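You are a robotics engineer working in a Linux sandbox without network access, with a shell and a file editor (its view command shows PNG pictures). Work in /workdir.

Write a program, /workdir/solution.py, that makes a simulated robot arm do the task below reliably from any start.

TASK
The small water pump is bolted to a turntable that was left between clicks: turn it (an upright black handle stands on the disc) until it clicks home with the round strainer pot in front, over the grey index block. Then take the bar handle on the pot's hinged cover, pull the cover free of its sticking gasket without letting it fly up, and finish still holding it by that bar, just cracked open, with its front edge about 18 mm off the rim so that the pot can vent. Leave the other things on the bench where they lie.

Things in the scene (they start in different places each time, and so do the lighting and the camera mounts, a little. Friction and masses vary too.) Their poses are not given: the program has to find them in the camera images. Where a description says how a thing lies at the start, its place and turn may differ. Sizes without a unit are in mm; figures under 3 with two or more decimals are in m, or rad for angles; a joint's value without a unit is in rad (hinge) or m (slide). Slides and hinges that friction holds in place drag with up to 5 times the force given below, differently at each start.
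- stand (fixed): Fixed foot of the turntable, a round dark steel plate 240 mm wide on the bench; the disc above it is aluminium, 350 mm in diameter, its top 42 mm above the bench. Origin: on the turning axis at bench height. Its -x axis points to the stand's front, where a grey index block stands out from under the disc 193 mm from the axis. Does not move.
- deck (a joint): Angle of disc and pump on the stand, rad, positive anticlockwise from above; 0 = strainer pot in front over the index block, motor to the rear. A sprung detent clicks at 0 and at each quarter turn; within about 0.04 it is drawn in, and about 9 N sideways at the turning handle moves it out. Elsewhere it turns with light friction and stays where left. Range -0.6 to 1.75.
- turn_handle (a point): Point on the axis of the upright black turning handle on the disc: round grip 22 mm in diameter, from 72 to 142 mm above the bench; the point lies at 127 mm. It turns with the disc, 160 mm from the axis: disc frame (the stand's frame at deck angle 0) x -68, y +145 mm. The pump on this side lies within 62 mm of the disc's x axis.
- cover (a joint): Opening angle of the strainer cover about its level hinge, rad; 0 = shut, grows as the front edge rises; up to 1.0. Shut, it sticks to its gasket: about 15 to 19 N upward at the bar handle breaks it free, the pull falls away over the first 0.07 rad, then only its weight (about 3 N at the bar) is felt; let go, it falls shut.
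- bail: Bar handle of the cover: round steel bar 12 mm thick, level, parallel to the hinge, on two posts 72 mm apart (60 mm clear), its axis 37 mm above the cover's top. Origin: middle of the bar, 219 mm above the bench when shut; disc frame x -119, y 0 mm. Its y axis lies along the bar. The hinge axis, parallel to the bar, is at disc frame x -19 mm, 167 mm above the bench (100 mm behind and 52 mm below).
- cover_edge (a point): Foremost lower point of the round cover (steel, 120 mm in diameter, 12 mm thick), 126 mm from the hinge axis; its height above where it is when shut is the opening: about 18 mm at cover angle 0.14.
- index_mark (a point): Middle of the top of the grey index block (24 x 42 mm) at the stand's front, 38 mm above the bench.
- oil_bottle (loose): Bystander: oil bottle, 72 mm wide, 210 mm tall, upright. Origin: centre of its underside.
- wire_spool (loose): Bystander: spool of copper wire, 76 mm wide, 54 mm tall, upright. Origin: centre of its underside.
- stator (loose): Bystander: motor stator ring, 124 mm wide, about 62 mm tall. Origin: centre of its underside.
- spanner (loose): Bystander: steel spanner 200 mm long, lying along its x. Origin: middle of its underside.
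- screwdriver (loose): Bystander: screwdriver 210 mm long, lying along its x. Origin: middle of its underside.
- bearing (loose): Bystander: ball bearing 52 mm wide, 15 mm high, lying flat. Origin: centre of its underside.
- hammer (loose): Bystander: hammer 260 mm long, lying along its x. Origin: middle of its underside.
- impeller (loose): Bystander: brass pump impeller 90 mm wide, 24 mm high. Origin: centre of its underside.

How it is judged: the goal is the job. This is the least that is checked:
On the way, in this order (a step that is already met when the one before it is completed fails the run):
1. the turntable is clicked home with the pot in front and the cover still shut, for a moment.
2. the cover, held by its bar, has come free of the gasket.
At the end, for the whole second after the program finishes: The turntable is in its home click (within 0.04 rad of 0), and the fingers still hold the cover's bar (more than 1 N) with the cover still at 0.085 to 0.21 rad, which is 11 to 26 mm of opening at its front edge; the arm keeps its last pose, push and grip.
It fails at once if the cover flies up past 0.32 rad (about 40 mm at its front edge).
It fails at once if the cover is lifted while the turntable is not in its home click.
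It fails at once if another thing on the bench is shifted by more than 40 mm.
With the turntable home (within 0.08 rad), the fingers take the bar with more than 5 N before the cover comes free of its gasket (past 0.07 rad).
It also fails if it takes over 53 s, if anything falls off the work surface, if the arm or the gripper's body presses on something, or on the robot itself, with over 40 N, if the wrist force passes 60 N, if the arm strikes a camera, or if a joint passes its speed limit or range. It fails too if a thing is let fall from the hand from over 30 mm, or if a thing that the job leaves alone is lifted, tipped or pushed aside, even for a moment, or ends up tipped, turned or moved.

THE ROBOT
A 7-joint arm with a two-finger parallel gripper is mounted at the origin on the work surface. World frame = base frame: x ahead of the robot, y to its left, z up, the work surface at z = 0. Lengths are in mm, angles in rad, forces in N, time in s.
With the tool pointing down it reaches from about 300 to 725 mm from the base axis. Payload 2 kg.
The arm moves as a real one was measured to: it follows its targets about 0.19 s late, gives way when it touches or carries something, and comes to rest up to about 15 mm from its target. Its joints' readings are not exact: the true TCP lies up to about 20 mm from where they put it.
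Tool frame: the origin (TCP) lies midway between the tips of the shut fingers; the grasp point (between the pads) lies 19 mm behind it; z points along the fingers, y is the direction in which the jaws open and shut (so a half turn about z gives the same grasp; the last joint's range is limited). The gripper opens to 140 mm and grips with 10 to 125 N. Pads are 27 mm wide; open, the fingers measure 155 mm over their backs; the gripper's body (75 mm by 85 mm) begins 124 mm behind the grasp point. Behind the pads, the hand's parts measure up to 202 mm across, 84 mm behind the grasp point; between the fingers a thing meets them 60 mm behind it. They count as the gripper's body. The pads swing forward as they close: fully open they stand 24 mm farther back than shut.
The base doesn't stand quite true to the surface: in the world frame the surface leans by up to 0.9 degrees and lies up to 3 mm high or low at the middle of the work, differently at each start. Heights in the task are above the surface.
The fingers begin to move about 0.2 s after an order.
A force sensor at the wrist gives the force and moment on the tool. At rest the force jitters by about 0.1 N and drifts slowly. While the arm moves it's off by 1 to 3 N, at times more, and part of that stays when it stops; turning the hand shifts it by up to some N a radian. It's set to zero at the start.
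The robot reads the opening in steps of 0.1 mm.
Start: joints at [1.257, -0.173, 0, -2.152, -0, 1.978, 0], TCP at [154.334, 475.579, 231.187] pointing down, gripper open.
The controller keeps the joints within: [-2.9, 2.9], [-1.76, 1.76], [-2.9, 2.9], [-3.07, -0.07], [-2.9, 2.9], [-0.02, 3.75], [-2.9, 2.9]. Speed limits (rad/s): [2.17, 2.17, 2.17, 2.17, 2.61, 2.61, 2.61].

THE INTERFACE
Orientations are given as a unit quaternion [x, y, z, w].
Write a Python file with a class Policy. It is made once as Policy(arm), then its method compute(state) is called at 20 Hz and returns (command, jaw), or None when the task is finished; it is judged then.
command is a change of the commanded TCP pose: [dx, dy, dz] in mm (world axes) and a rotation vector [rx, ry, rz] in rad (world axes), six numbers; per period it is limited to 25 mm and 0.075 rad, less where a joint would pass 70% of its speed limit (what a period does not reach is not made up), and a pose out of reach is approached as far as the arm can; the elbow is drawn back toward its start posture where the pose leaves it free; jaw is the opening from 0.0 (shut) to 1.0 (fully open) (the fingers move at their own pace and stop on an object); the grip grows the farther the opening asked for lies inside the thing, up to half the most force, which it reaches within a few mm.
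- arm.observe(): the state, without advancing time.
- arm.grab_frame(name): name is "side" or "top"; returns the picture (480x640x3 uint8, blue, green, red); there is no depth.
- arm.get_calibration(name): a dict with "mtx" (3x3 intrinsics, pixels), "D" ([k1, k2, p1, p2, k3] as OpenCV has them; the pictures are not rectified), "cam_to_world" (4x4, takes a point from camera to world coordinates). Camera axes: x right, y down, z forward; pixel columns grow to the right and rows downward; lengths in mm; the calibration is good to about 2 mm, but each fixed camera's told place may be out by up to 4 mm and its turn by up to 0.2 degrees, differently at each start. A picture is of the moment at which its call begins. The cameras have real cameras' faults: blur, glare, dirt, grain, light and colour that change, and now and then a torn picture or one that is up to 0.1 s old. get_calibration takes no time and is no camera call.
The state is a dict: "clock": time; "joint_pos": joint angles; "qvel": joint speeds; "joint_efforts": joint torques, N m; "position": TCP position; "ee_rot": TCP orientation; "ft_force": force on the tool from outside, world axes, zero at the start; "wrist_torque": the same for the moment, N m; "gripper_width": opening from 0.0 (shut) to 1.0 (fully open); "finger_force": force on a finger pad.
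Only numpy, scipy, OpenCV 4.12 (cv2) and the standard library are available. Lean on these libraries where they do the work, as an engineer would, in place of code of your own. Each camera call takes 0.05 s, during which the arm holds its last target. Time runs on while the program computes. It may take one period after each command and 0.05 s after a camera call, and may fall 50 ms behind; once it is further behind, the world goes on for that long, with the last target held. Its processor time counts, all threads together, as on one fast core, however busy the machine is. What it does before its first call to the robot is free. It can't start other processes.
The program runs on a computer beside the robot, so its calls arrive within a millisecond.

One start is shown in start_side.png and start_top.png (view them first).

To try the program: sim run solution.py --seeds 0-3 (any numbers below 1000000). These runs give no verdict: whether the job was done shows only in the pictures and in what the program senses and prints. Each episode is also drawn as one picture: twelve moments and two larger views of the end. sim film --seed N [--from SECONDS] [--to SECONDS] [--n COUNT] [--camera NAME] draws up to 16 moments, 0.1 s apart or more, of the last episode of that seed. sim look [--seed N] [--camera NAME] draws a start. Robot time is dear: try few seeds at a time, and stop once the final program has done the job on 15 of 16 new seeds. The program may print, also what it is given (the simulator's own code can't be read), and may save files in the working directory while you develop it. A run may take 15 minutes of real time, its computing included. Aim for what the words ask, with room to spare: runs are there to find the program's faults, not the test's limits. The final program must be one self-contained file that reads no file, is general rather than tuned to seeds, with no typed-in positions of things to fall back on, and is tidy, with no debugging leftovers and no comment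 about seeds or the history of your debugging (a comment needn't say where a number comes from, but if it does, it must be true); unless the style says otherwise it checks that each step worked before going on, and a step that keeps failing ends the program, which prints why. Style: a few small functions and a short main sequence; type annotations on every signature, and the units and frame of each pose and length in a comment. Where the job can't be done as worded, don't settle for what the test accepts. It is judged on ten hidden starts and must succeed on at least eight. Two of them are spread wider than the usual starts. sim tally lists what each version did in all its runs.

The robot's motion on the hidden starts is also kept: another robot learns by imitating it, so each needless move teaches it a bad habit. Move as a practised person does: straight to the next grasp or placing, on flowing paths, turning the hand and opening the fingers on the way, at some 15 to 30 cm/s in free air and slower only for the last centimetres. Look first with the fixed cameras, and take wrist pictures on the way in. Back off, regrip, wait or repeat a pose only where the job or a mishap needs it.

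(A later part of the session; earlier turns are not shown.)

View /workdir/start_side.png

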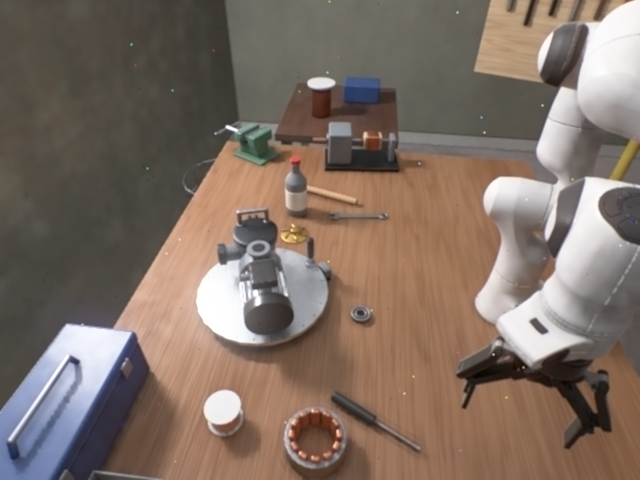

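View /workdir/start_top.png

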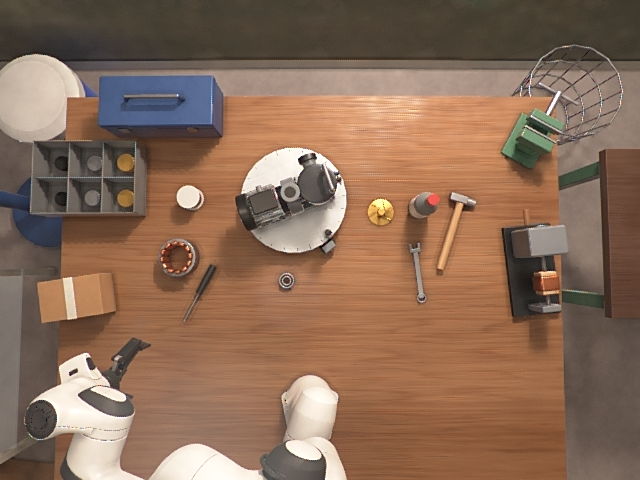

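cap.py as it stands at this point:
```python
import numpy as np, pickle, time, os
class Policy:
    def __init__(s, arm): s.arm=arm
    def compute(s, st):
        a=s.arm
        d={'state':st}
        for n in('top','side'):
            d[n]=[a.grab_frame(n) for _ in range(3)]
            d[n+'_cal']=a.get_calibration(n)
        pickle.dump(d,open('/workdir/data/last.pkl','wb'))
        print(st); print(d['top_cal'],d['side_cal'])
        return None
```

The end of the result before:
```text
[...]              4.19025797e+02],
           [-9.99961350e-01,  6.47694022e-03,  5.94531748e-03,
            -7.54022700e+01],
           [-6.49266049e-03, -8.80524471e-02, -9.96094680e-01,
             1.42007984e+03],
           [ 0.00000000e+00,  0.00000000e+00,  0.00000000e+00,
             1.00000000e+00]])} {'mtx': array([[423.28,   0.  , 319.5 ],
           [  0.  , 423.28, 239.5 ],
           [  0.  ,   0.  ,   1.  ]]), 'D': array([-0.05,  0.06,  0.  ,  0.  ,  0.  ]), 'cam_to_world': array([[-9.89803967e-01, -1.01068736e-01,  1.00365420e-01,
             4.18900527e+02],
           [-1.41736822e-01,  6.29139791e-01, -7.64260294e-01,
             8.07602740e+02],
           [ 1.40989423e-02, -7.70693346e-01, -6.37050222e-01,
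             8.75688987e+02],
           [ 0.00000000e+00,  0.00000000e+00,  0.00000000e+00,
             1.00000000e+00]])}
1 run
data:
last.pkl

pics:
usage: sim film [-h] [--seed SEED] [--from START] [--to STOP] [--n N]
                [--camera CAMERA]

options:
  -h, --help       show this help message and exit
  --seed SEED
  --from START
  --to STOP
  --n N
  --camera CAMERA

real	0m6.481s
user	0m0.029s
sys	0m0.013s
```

```bash
cd /workdir; sed -i '/print/d' cap.py; mv data/last.pkl data/0.pkl; for s in $(seq 1 15); do sim run cap.py --seeds $s >/dev/null; mv data/last.pkl data/$s.pkl; done; ls . pics; sim tally
cat > mont.py <<'E'
import pickle,cv2,numpy as np
def proj(c,P):
    T=np.linalg.inv(c['cam_to_world']); return cv2.projectPoints(np.array(P,float).reshape(-1,3),cv2.Rodrigues(T[:3,:3])[0],T[:3,3],c['mtx'],c['D'])[0].reshape(-1,2)
for n in('top','side'):
    ims=[]
    for s in range(16):
        d=pickle.load(open(f'data/{s}.pkl','rb'))
        u,v=proj(d[n+'_cal'],[620,0,60])[0].astype(int)
        ims.append(cv2.resize(d[n][0][v-110:v+110,u-120:u+120],None,fx=2,fy=2,interpolation=cv2.INTER_CUBIC))
    cv2.imwrite(f'm_{n}.png',np.vstack([np.hstack(ims[i*4:i*4+4]) for i in range(4)]))
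E
python3 mont.py
```

View /workdir/m_top.png

View /workdir/m_side.png

```text
.:
cap.py
data
pics
start_side.png
start_top.png

pics:
version 1, cap.py: 1 runs, on seeds 0; peak wrist force 0 N, highest fall 0 mm, largest shift of a thing to be left alone 0 mm
version 2, cap.py: 15 runs, on seeds 1-15; peak wrist force 0 N, highest fall 0 mm, largest shift of a thing to be left alone 0 mm
The program as it stands hasn't run.
```

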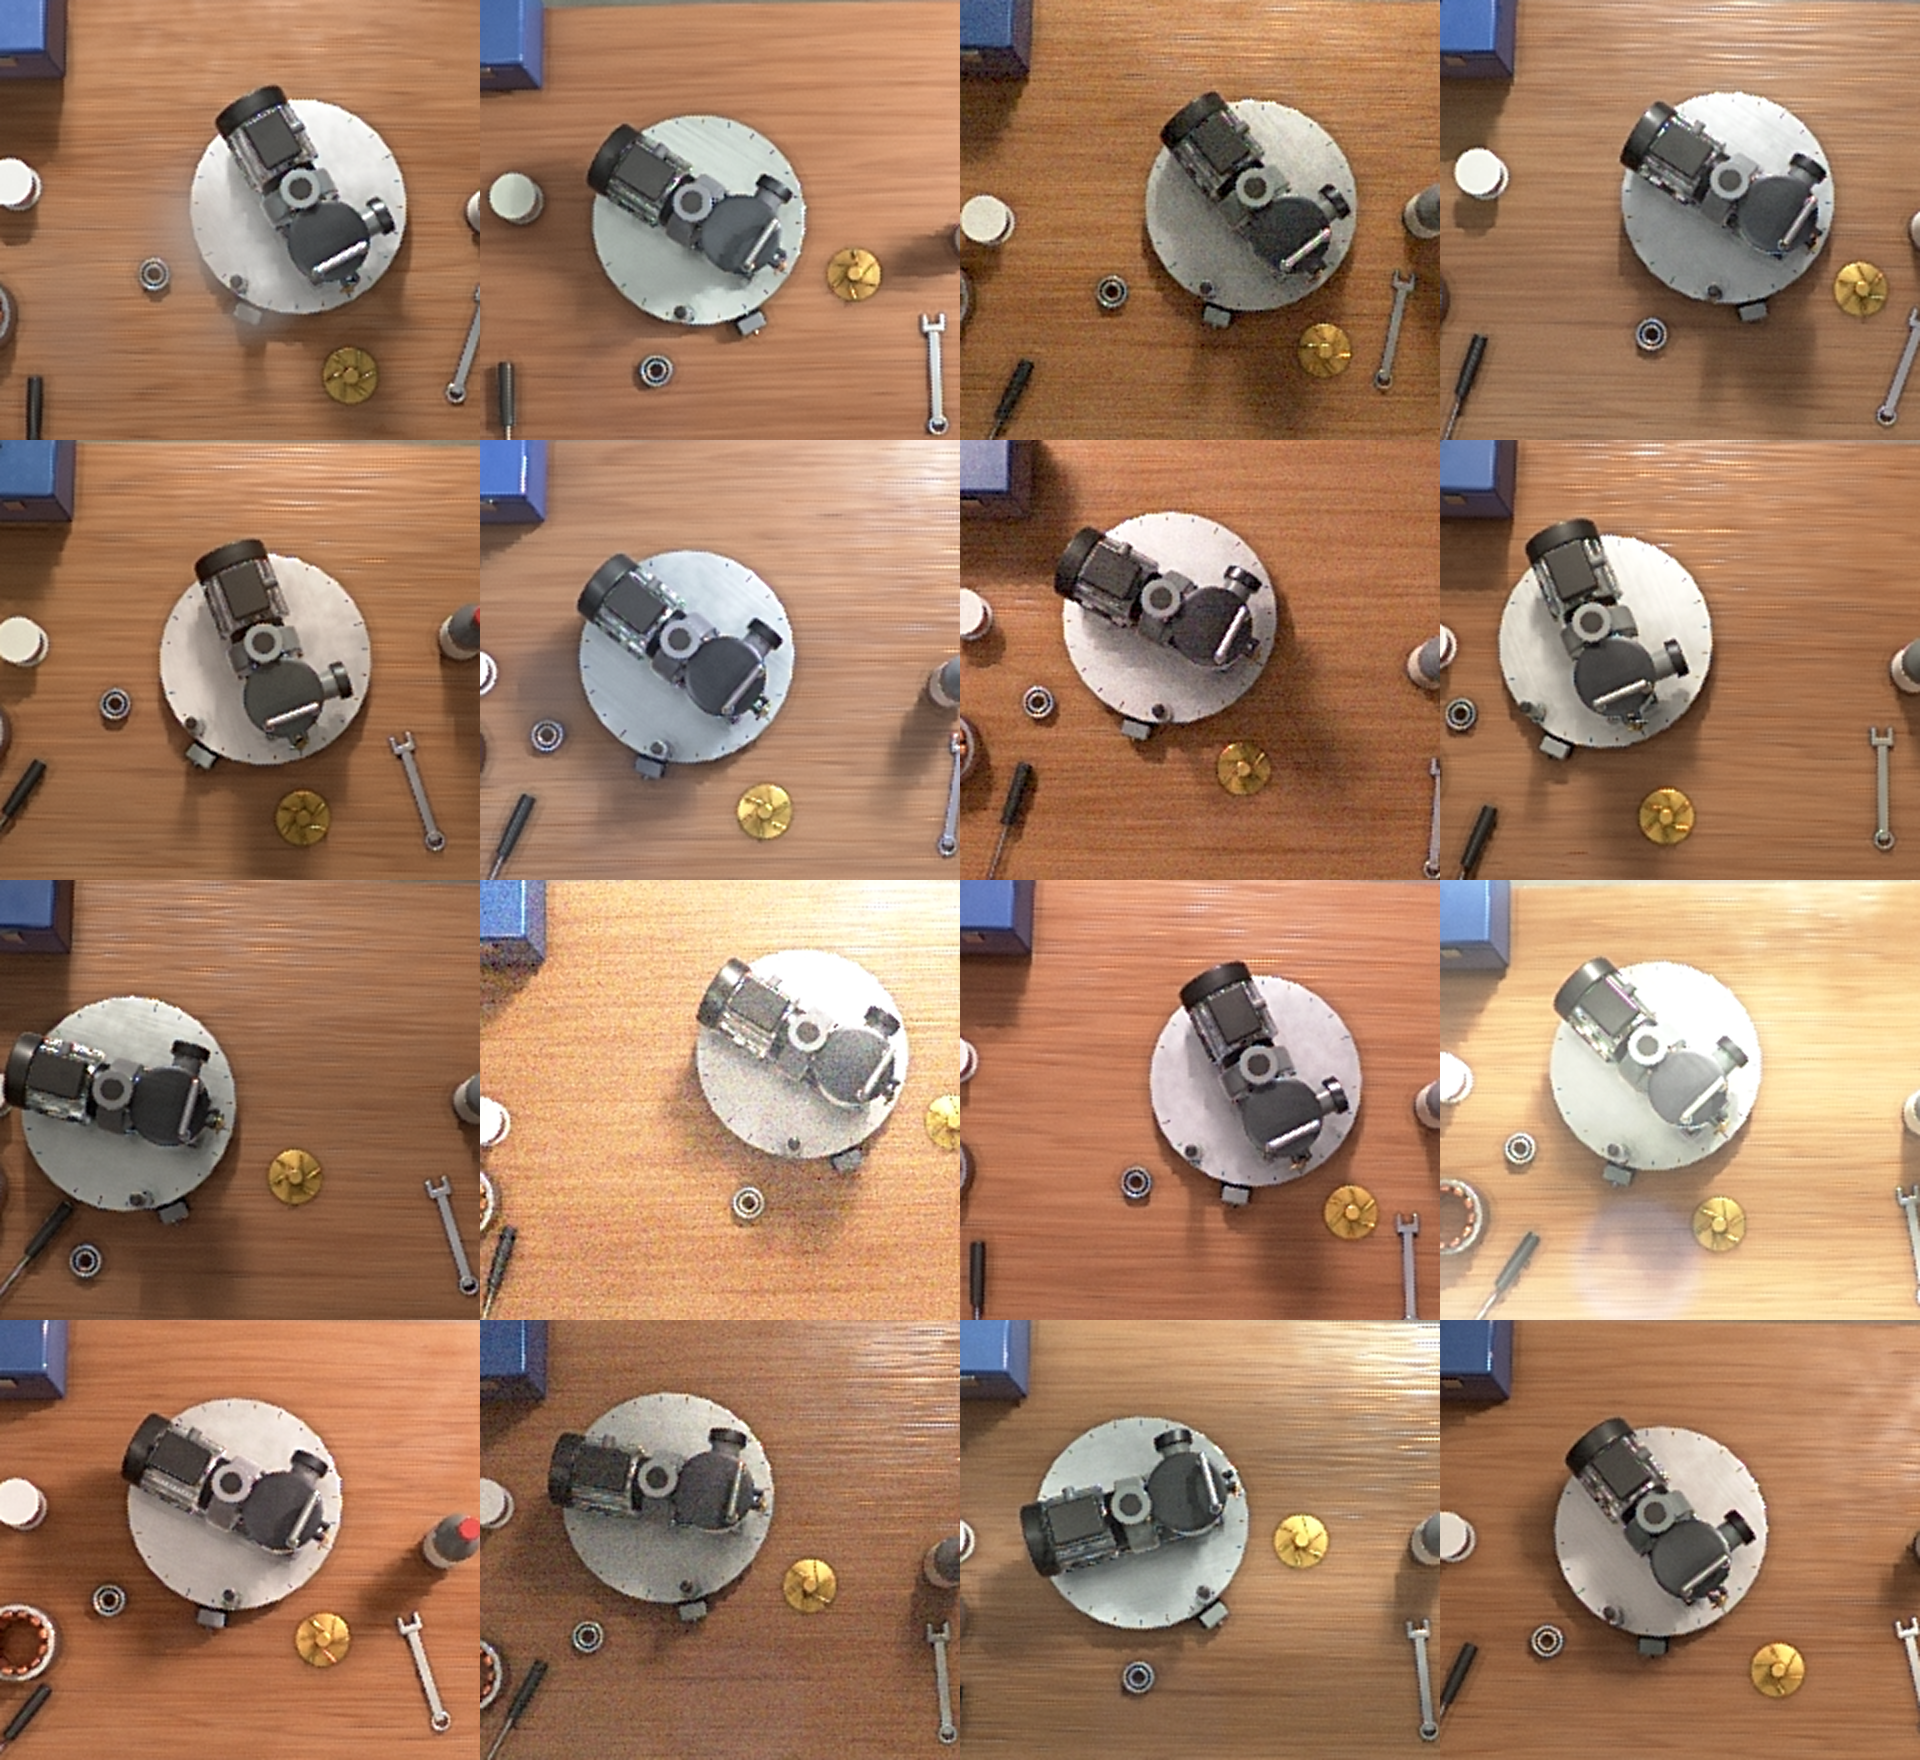

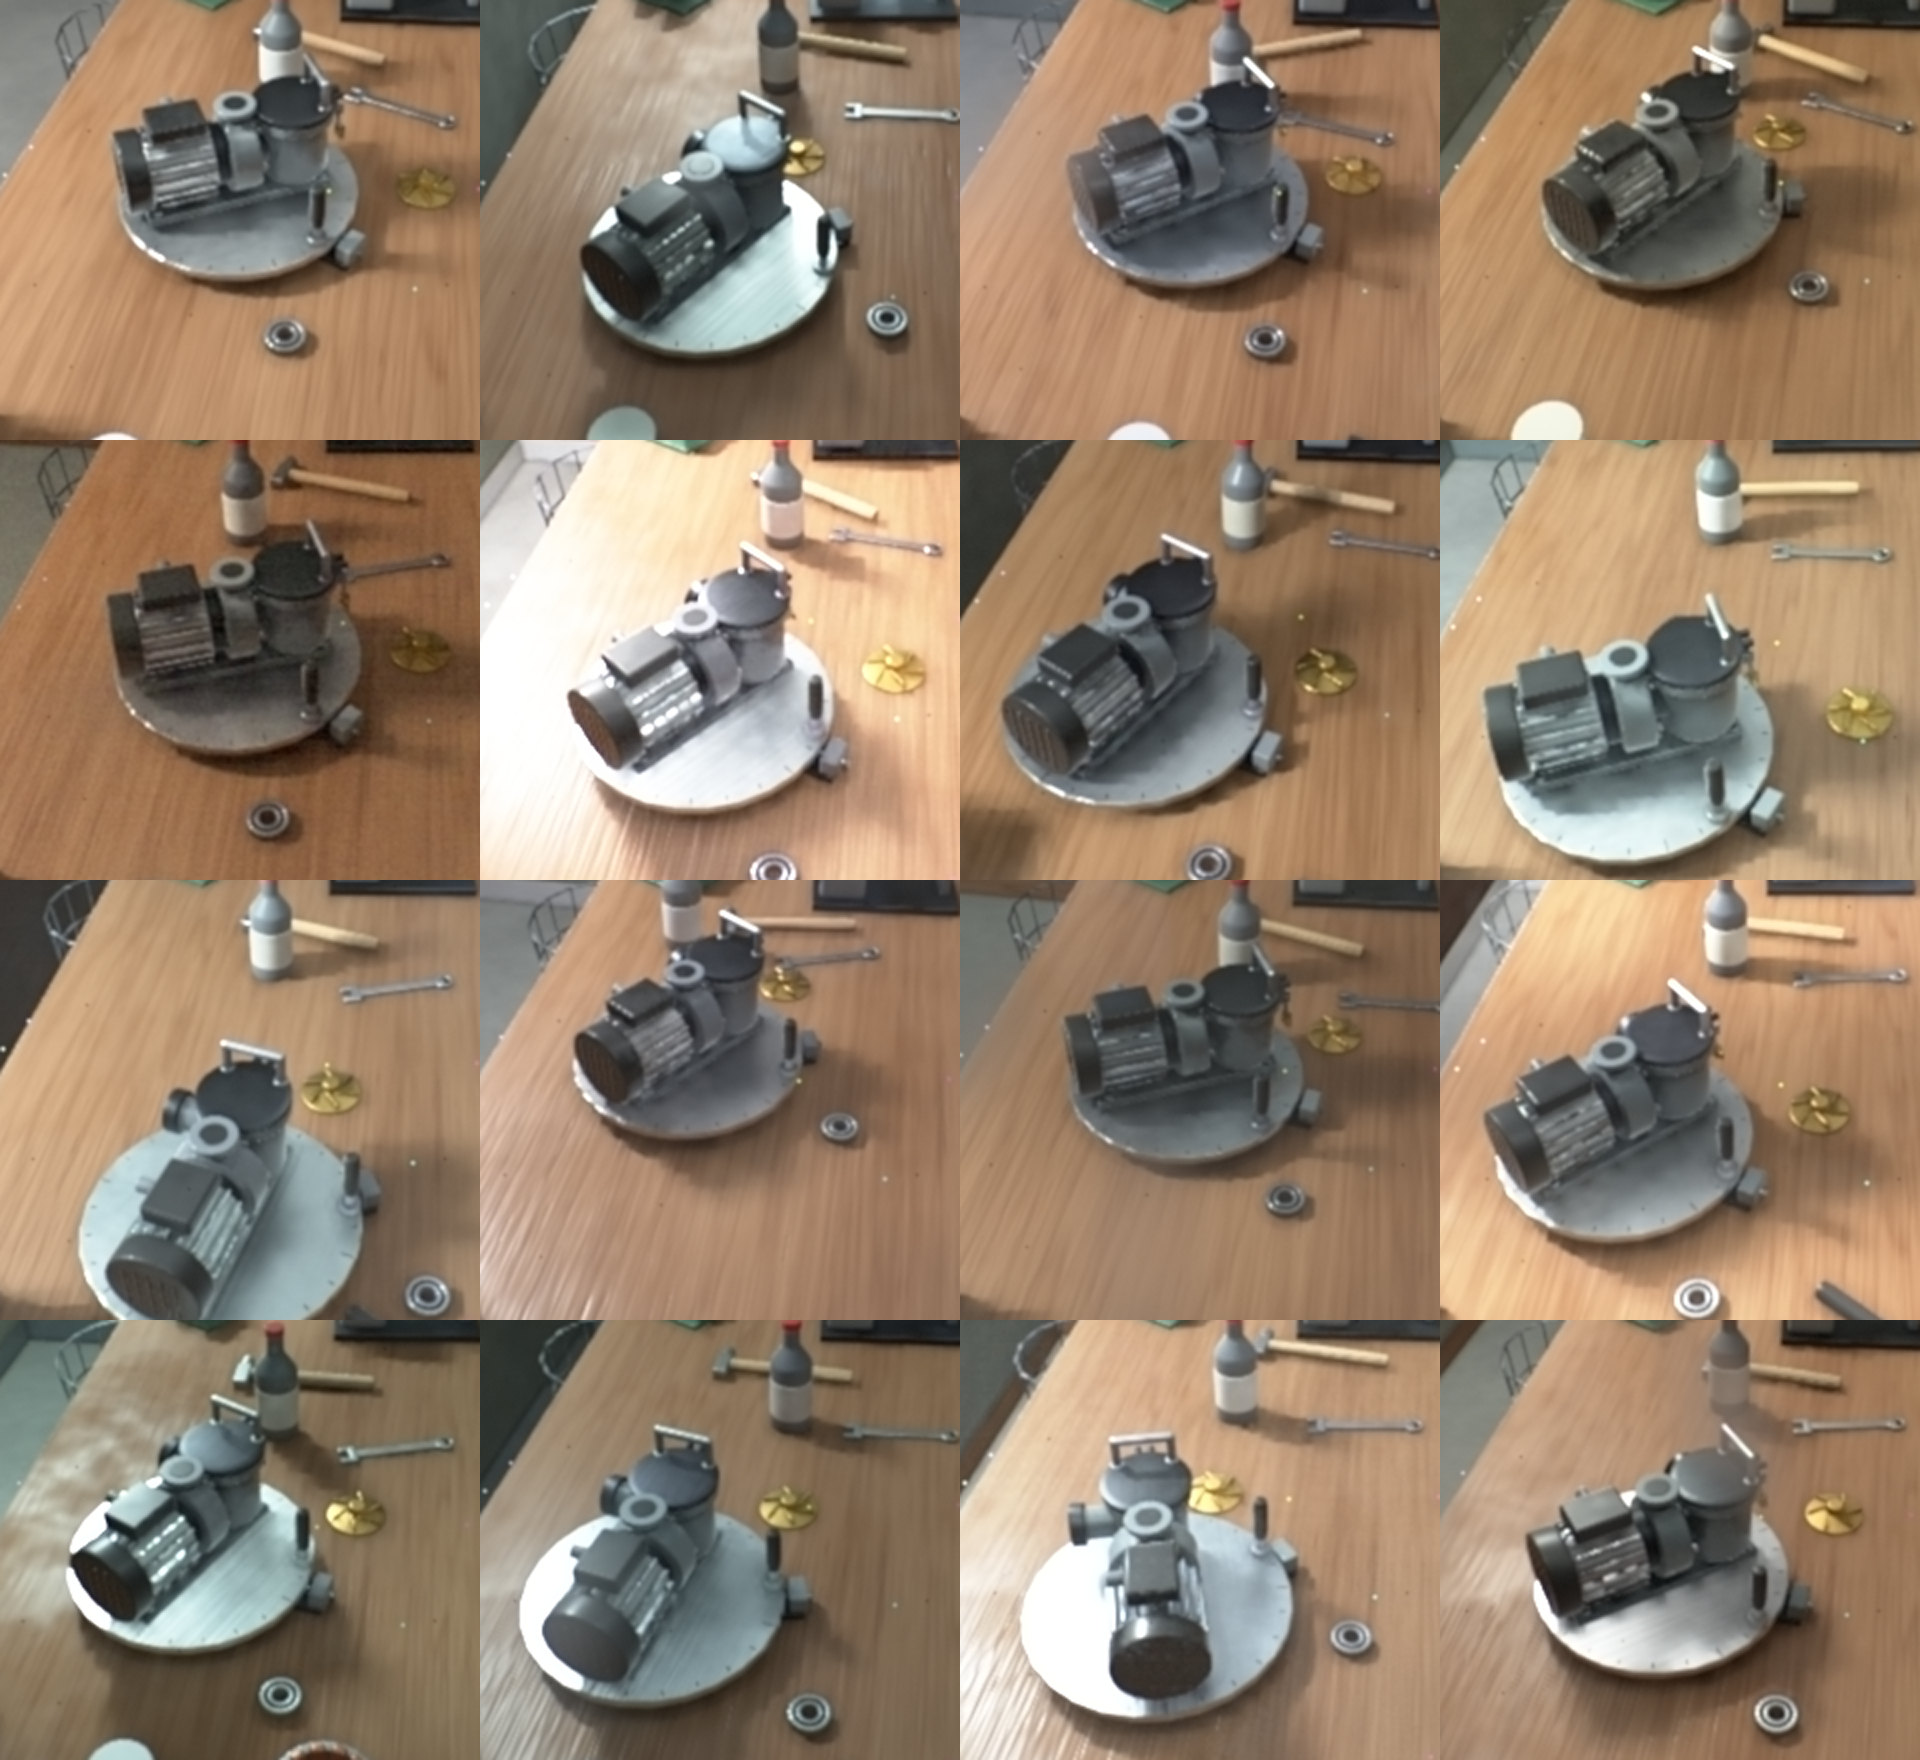

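```bash
cd /workdir; ls . data; cat > vis.py <<'E'
import pickle,cv2,numpy as np
from scipy.optimize import least_squares
def project(c,P):
    P=np.asarray(P,float); T=c['cam_to_world']; q=(P-T[:3,3])@T[:3,:3]
    x,y=q[...,0]/q[...,2],q[...,1]/q[...,2]; k1,k2,p1,p2,k3=c['D']; r=x*x+y*y
    g=1+r*(k1+r*(k2+r*k3)); K=c['mtx']
    return np.stack([K[0,0]*(x*g+2*p1*x*y+p2*(r+2*x*x))+K[0,2],K[1,1]*(y*g+p1*(r+2*y*y)+2*p2*x*y)+K[1,2]],-1)
def sample(im,c,P,it=cv2.INTER_LINEAR):
    uv=project(c,P).astype(np.float32); return cv2.remap(im,uv,None,it,borderMode=cv2.BORDER_REPLICATE)
def load(s):
    d=pickle.load(open(f'data/{s}.pkl','rb'))
    for n in('top','side'): d[n+'_m']=np.median(d[n],0).astype(np.float32)
    return d
def warm(im): return (im[...,2]-im[...,0])/(im[...,2]+im[...,0]+20)
def polar(c,r,a,z):
    r,a=np.meshgrid(r,a); return np.stack([c[0]+r*np.cos(a),c[1]+r*np.sin(a),np.full(r.shape,z)],-1)
def disc(im,cal):
    xs,ys=np.arange(200,1000,5.),np.arange(-550,550,5.)
    G=np.stack([*np.meshgrid(xs,ys,indexing='ij'),np.full((len(xs),len(ys)),42.)],-1)
    w=warm(sample(im,cal,G)); w=np.clip(w/np.median(w),0,1)
    r=np.hypot(*np.mgrid[-41:42,-41:42])*5
    o=(r>180)&(r<205); i=r<170
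    k=(o/o.sum()-i/i.sum()).astype(np.float32)
    sc=cv2.filter2D(w,-1,k); i,j=np.unravel_index(sc.argmax(),sc.shape); c=np.array([xs[i],ys[j]])
    a=np.linspace(0,2*np.pi,180,endpoint=False); rs=np.arange(160,191,.5)
    for _ in range(2):
        p=sample(im,cal,polar(c,rs,a,42.))
        p=cv2.GaussianBlur(p,(0,0),sigmaX=3,sigmaY=.7)
        g=-np.gradient(p[...,0],axis=1); e=rs[g.argmax(1)]
        pts=c+e[:,None]*np.c_[np.cos(a),np.sin(a)]
        f=least_squares(lambda q:np.hypot(*(pts-q[:2]).T)-q[2],[*c,175],loss='cauchy',f_scale=1.); c=f.x[:2]
    return c,f.x[2],sc.max(),(abs(f.fun)<1.5).mean()
if __name__=='__main__':
    out=[]
    for s in range(16):
        d=load(s); im,cal=d['top_m'],d['top_cal']; c,r,sc,inl=disc(im,cal); print(s,c.round(1),round(r,1),round(sc,2),round(inl,2),cal['cam_to_world'][:3,3].round(),d['side_cal']['cam_to_world'][:3,3].round())
        u=np.arange(230,-230,-1.); G=np.stack([*np.meshgrid(c[0]+u,c[1]+u,indexing='ij'),np.full((460,460),42.)],-1)
        out.append(sample(im,cal,G,cv2.INTER_CUBIC))
    cv2.imwrite('m.png',np.vstack([np.hstack(out[i*4:i*4+4]) for i in range(4)]))
E
python3 vis.py
```

View /workdir/m.png

```text
.:
cap.py
data
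m_side.png
m_top.png
mont.py
pics
start_side.png
start_top.png

data:
0.pkl
1.pkl
10.pkl
11.pkl
12.pkl
13.pkl
14.pkl
15.pkl
2.pkl
3.pkl
4.pkl
5.pkl
6.pkl
7.pkl
8.pkl
9.pkl
0 [649.7 -88.7] 174.2 0.72 0.88 [ 419.  -75. 1420.] [419. 808. 876.]
1 [630.3  40.2] 173.1 0.87 0.86 [ 422.  -53. 1441.] [429. 830. 880.]
2 [652.5 -79.5] 174.1 0.75 0.83 [ 409.  -51. 1442.] [412. 823. 910.]
3 [666.6 -72.3] 174.4 0.84 0.83 [ 405.  -59. 1441.] [385. 833. 865.]
4 [627.8 -39.2] 173.5 0.69 0.83 [ 417.  -63. 1448.] [442. 805. 896.]
5 [634.1  58. ] 173.9 0.81 0.88 [ 413.  -60. 1431.] [403. 815. 895.]
6 [694.9  56. ] 173.9 0.73 0.87 [ 456.  -71. 1436.] [429. 811. 883.]
7 [654.8 128.2] 174.9 0.71 0.88 [ 391.  -79. 1424.] [394. 799. 896.]
8 [616.3 185.4] 174.2 0.77 0.86 [ 442.  -42. 1435.] [439. 819. 902.]
9 [ 701.2 -132.3] 174.5 0.56 0.82 [ 426.  -47. 1444.] [441. 836. 884.]
10 [660.1 -87.8] 173.5 0.8 0.89 [ 454.  -70. 1452.] [445. 827. 911.]
11 [684.9  43.9] 174.2 0.76 0.85 [ 402.  -54. 1447.] [419. 817. 899.]
12 [689.9  11.6] 174.6 0.73 0.83 [ 409.  -36. 1433.] [394. 839. 890.]
13 [697.4  90.3] 174.0 0.74 0.88 [ 450.  -63. 1446.] [413. 818. 899.]
14 [655.2 100.7] 173.9 0.88 0.86 [ 424.  -47. 1436.] [404. 817. 878.]
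15 [641.  37.] 173.6 0.71 0.85 [ 405.  -65. 1441.] [411. 815. 903.]
[ WARN:0@1.764] global loadsave.cpp:1063 imwrite_ Unsupported depth image for selected encoder is fallbacked to CV_8U.
```

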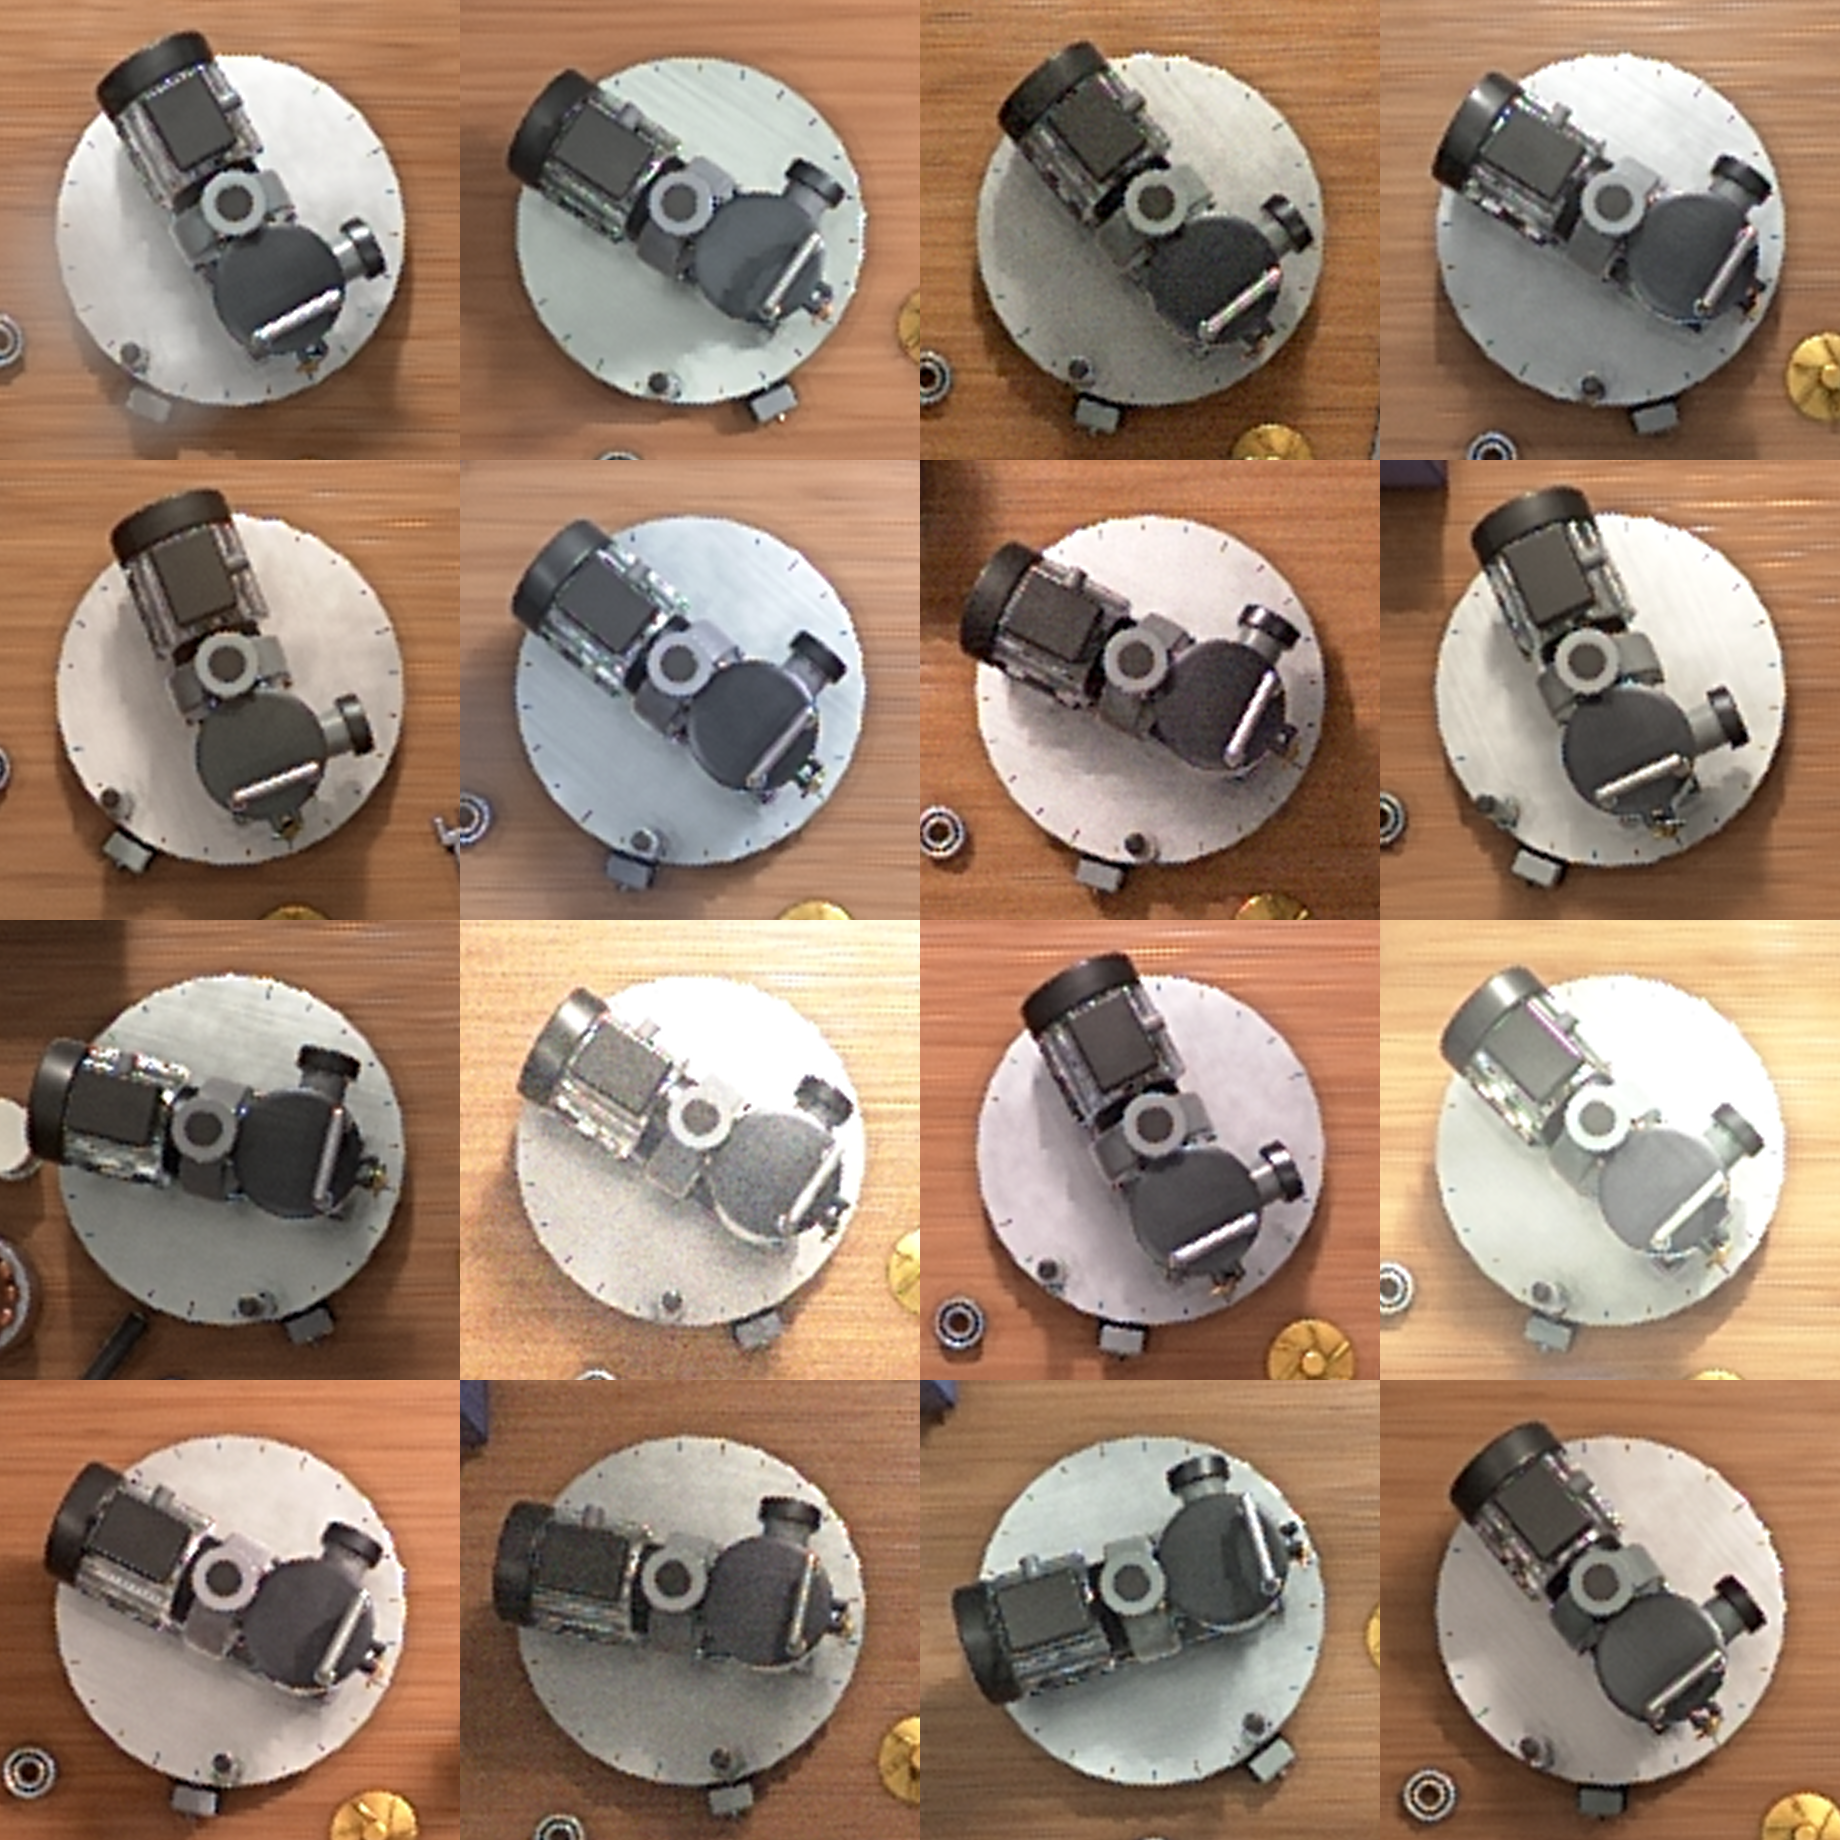

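```bash
cd /workdir; cat > vis2.py <<'E'
from vis import *
from scipy.spatial.transform import Rotation as R
def place(c,a,P):
    a=np.asarray(a)[:,None]; P=np.asarray(P,float)
    return np.stack([c[0]+np.cos(a)*P[:,0]-np.sin(a)*P[:,1],c[1]+np.sin(a)*P[:,0]+np.cos(a)*P[:,1],P[:,2]+0*a],-1)
def box(xs,ys,z): return np.array([(x,y,z) for x in xs for y in ys],float)
def ring(x,y,z,rs): return np.array([(x+r*np.cos(t),y+r*np.sin(t),z) for r in rs for t in np.linspace(0,2*np.pi,16,endpoint=False)])
L=np.linspace
def angles(im,cal,c):
    g=np.log(im.mean(2)+10); a=np.arange(-np.pi,np.pi,.004)
    m=lambda I,P: sample(I,cal,place(c,a,P)).mean(1)
    pump=m(g,box(L(-20,120,8),[-100,-80,80,100],42))-m(g,np.r_[ring(-80,0,182,[10,25]),box(L(70,120,6),L(-20,20,5),180)])
    bar=m(g,box([-121,-119,-117],L(-36,36,13),222))-m(g,box([-131,-107,-104],L(-30,30,13),222))
    t=np.array([145,68])/160
    H=np.array([-68,145])
    han=m(g,np.r_[ring(*(H+t*24),140,[4]),ring(*(H-t*24),140,[4])])-m(g,ring(-68,145,138,[3,6,9]))
    tot=pump+bar+han; i=tot.argmax(); nb=abs(a-a[i])<.15
    w=warm(im)
    idx=m(w,box(L(-203,-185,5),[-34,-30,-26,26,30,34],38))-m(w,box(L(-203,-185,5),L(-19,19,11),38))
    b=np.log(im[...,0]+10)
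    idx2=m(b,box(L(-202,-184,7),L(-19,19,15),38))-m(b,box(L(-202,-184,7),[-27,-25,-23,23,25,27],38))
    j=idx.argmax(); nj=abs(a-a[j])<.15
    print('deck %.3f bar %.3f han %.3f'%(a[i],a[nb][bar[nb].argmax()]-a[i],a[nb][han[nb].argmax()]-a[i]),'%.2f/%.2f'%(tot[i],tot[~nb].max()),'idx %.3f %.3f'%(a[j],a[nj][idx2[nj].argmax()]-a[j]),'%.2f/%.2f %.2f/%.2f'%(idx[j],idx[~nj].max(),idx2[nj].max(),idx2[~nj].max()),'d %.2f'%(a[i]-a[j]))
    return a[i],a[nj][idx2[nj].argmax()]
if __name__=='__main__':
  out=[];acc={};
  for s in range(16):
    d=load(s); im,cal=d['top_m'],d['top_cal']; c,*_=disc(im,cal); a,h=angles(im,cal,c)
    u=np.arange(220,-220,-.6); 
    for z,an in((38,h),(140,a),(182,a),(222,a)):
        G=np.stack([*np.meshgrid(u,u,indexing='ij'),np.full((len(u),)*2,z)],-1)
        acc[z]=acc.get(z,0)+sample(im,cal,place(c,[an],G.reshape(-1,3)).reshape(G.shape))/16
    st=d['state']; Rm=R.from_quat(st['ee_rot']).as_matrix()
    for n in('top','side'):
        P=st['position']+np.array([[x,y,-24] for x in(-13.5,13.5) for y in(-70,70)])@Rm.T
        uv=project(d[n+'_cal'],P); o=uv.mean(0)-[90,80]; k=2.5
        I=cv2.warpAffine(d[n+'_m'],np.array([[k,0,-k*o[0]],[0,k,-k*o[1]]]),(450,330),flags=cv2.INTER_CUBIC)
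        for p in uv: cv2.circle(I,tuple(((p-o)*k).round().astype(int)),2,(0,255,0),-1)
        out.append(I)
  cv2.imwrite('m.png',np.vstack([np.hstack(out[i*4:i*4+4]) for i in range(5)]).clip(0,255).astype('u1'))
  v=list(acc.values()); cv2.imwrite('m2.png',np.vstack([np.hstack(v[:2]),np.hstack(v[2:])]).astype('u1'))
E
python3 vis2.py
```

View /workdir/m.png

View /workdir/m2.png

```text
deck 0.522 bar -0.008 han 0.008 2.74/1.59 idx -2.822 0.068 0.10/0.08 0.34/0.37 d 3.34
deck 0.990 bar 0.016 han -0.004 2.37/0.87 idx 0.450 0.000 0.26/0.09 0.97/0.25 d 0.54
deck 0.694 bar -0.004 han 0.000 2.98/1.49 idx -0.282 0.000 0.42/0.09 1.70/0.37 d 0.98
deck 1.026 bar -0.040 han 0.008 2.31/1.09 idx 0.242 -0.004 0.27/0.09 1.10/0.40 d 0.78
deck 0.394 bar -0.016 han 0.000 2.47/1.03 idx -0.570 0.000 0.31/0.09 1.41/0.55 d 0.96
deck 0.902 bar -0.012 han 0.000 1.90/1.12 idx -0.330 -0.004 0.14/0.10 0.53/0.25 d 1.23
deck 1.110 bar -0.008 han 0.000 3.45/1.44 idx -0.278 0.004 0.34/0.08 1.27/0.36 d 1.39
deck 0.454 bar -0.020 han 0.052 2.32/1.63 idx -0.402 0.004 0.29/0.10 1.42/0.58 d 0.86
deck 1.346 bar -0.012 han 0.000 2.83/1.39 idx 0.422 0.000 0.28/0.12 1.04/0.55 d 0.92
deck 0.986 bar -0.016 han 0.000 1.46/0.70 idx 0.366 0.004 0.15/0.06 0.46/0.23 d 0.62
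deck 0.498 bar 0.000 han -0.008 2.72/1.22 idx -0.158 0.008 0.31/0.10 1.33/0.38 d 0.66
deck 0.774 bar -0.024 han 0.008 1.17/0.58 idx -0.330 -0.004 0.14/0.09 0.38/0.42 d 1.10
deck 1.098 bar -0.020 han 0.008 2.68/1.28 idx -0.182 -0.004 0.32/0.08 1.19/0.26 d 1.28
deck 1.374 bar 0.004 han 0.000 2.01/0.90 idx 0.202 0.012 0.21/0.09 0.86/0.22 d 1.17
deck 1.854 bar 0.004 han -0.008 2.51/0.99 idx 0.682 0.000 0.22/0.08 1.13/0.21 d 1.17
deck 0.702 bar -0.004 han 0.004 2.32/1.08 idx -0.058 0.000 0.25/0.10 0.86/0.49 d 0.76
```

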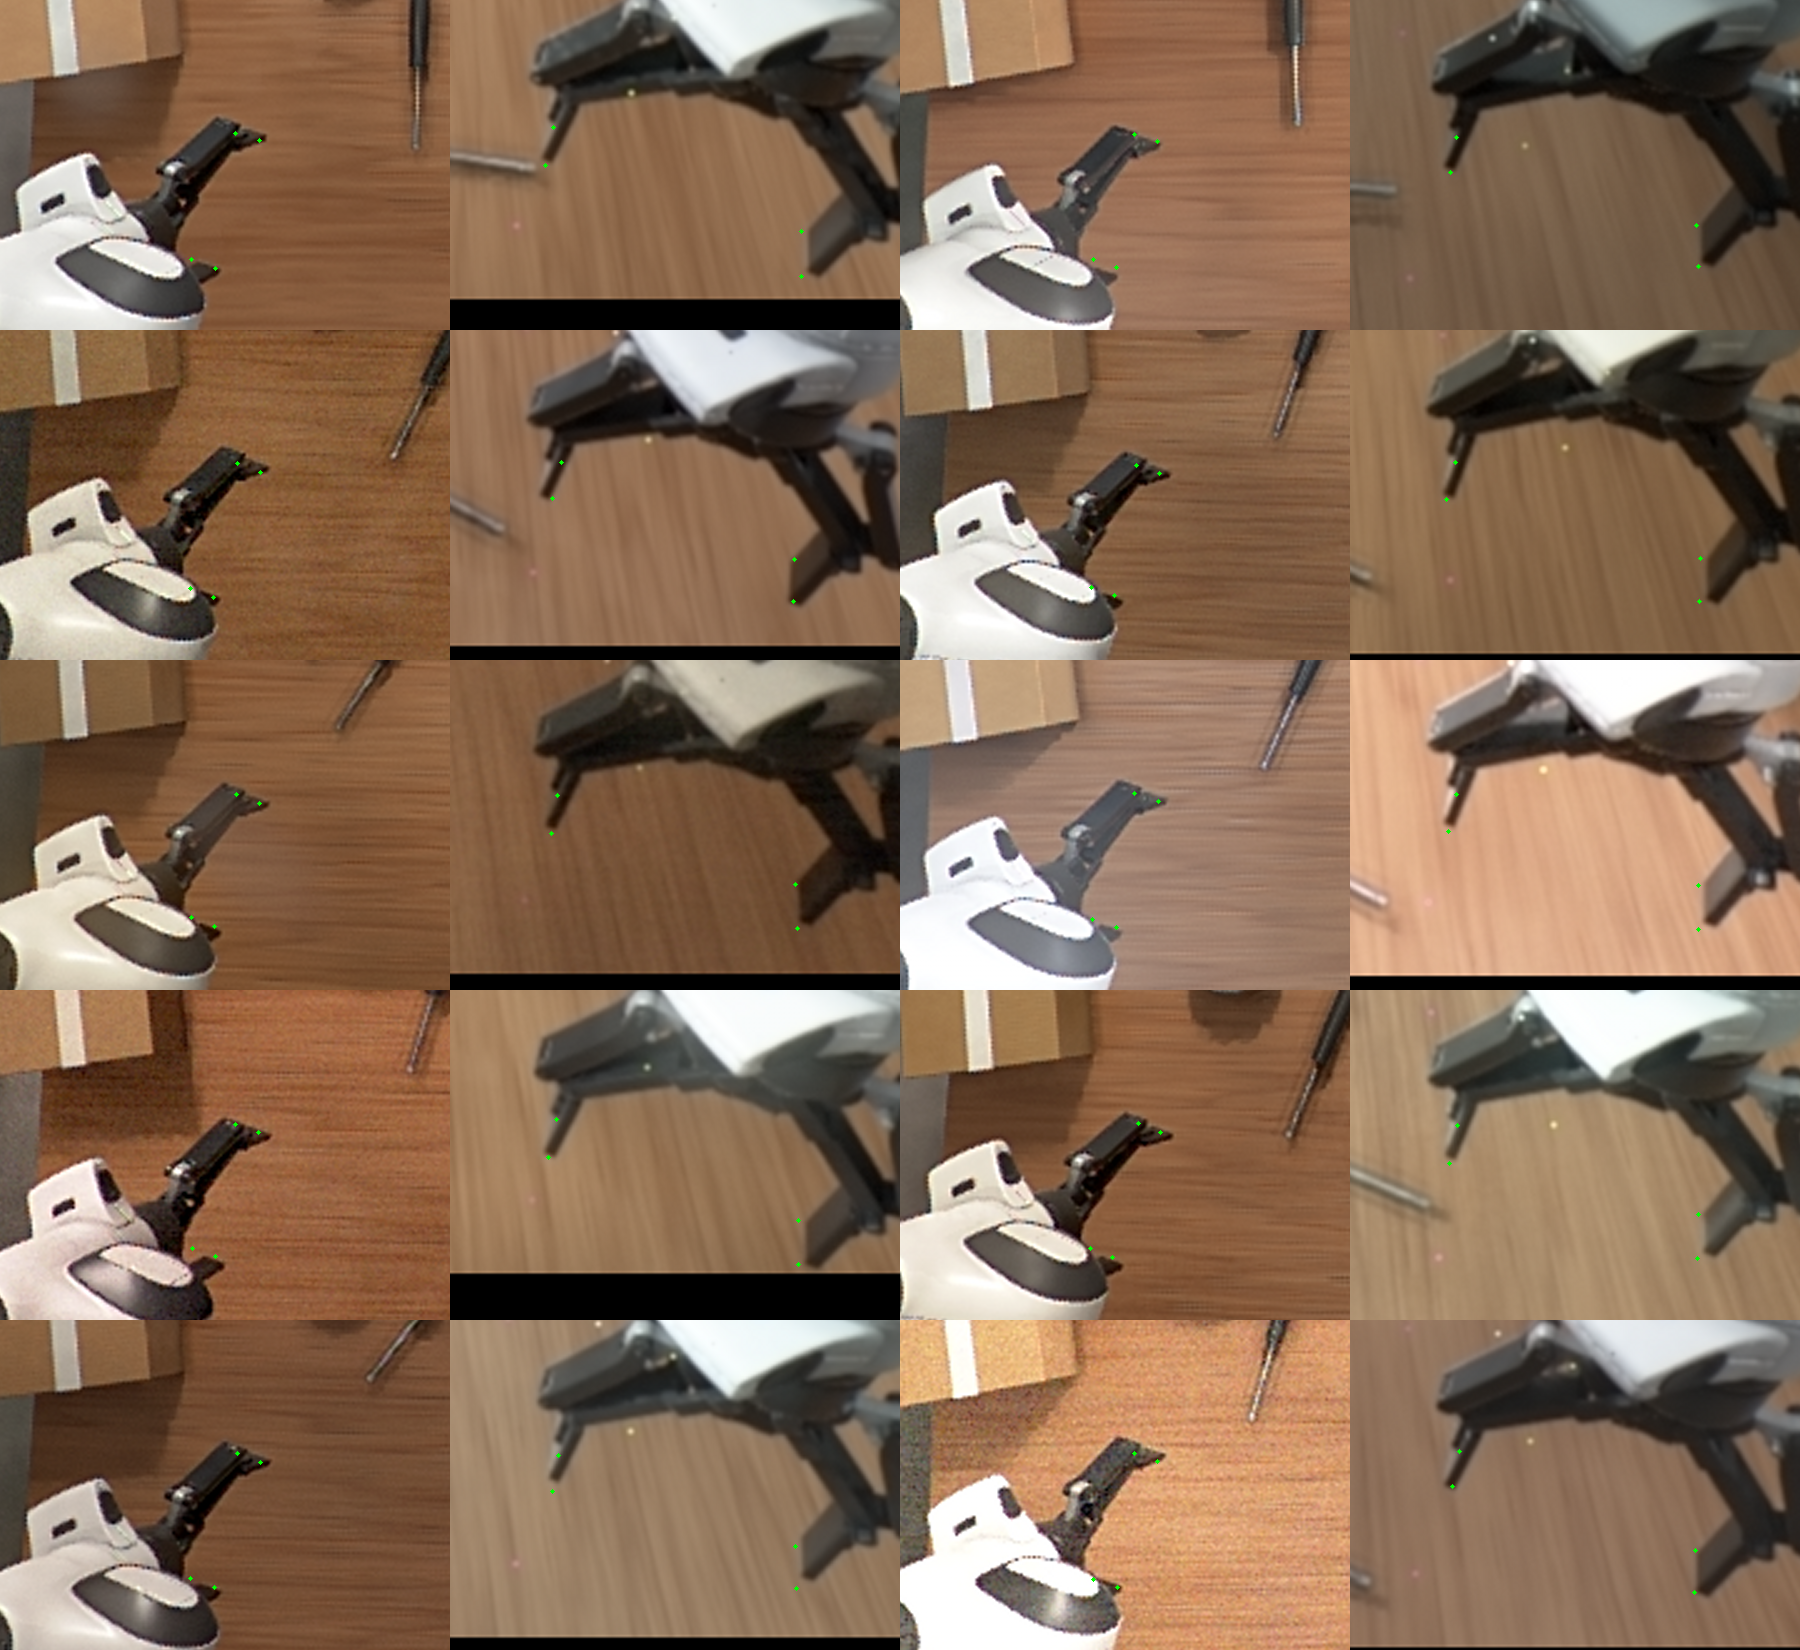

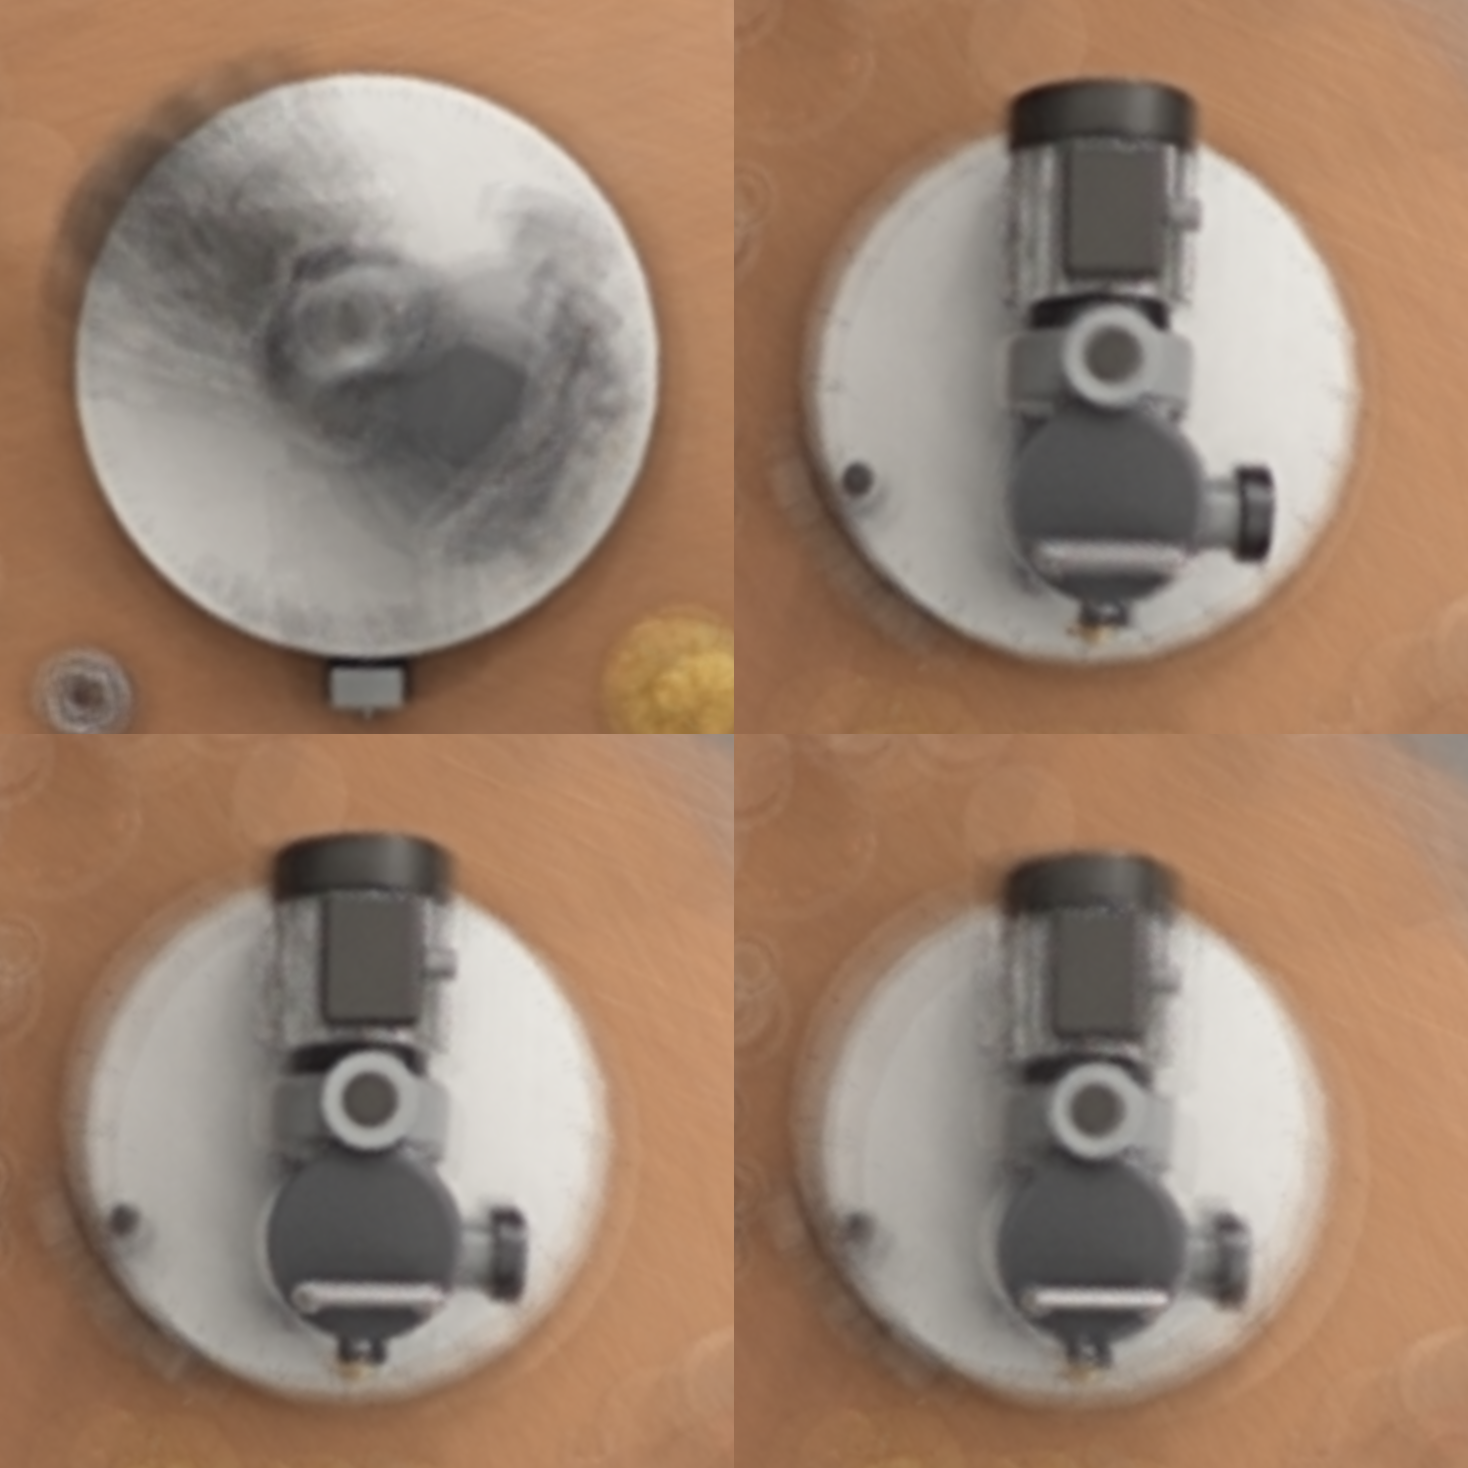

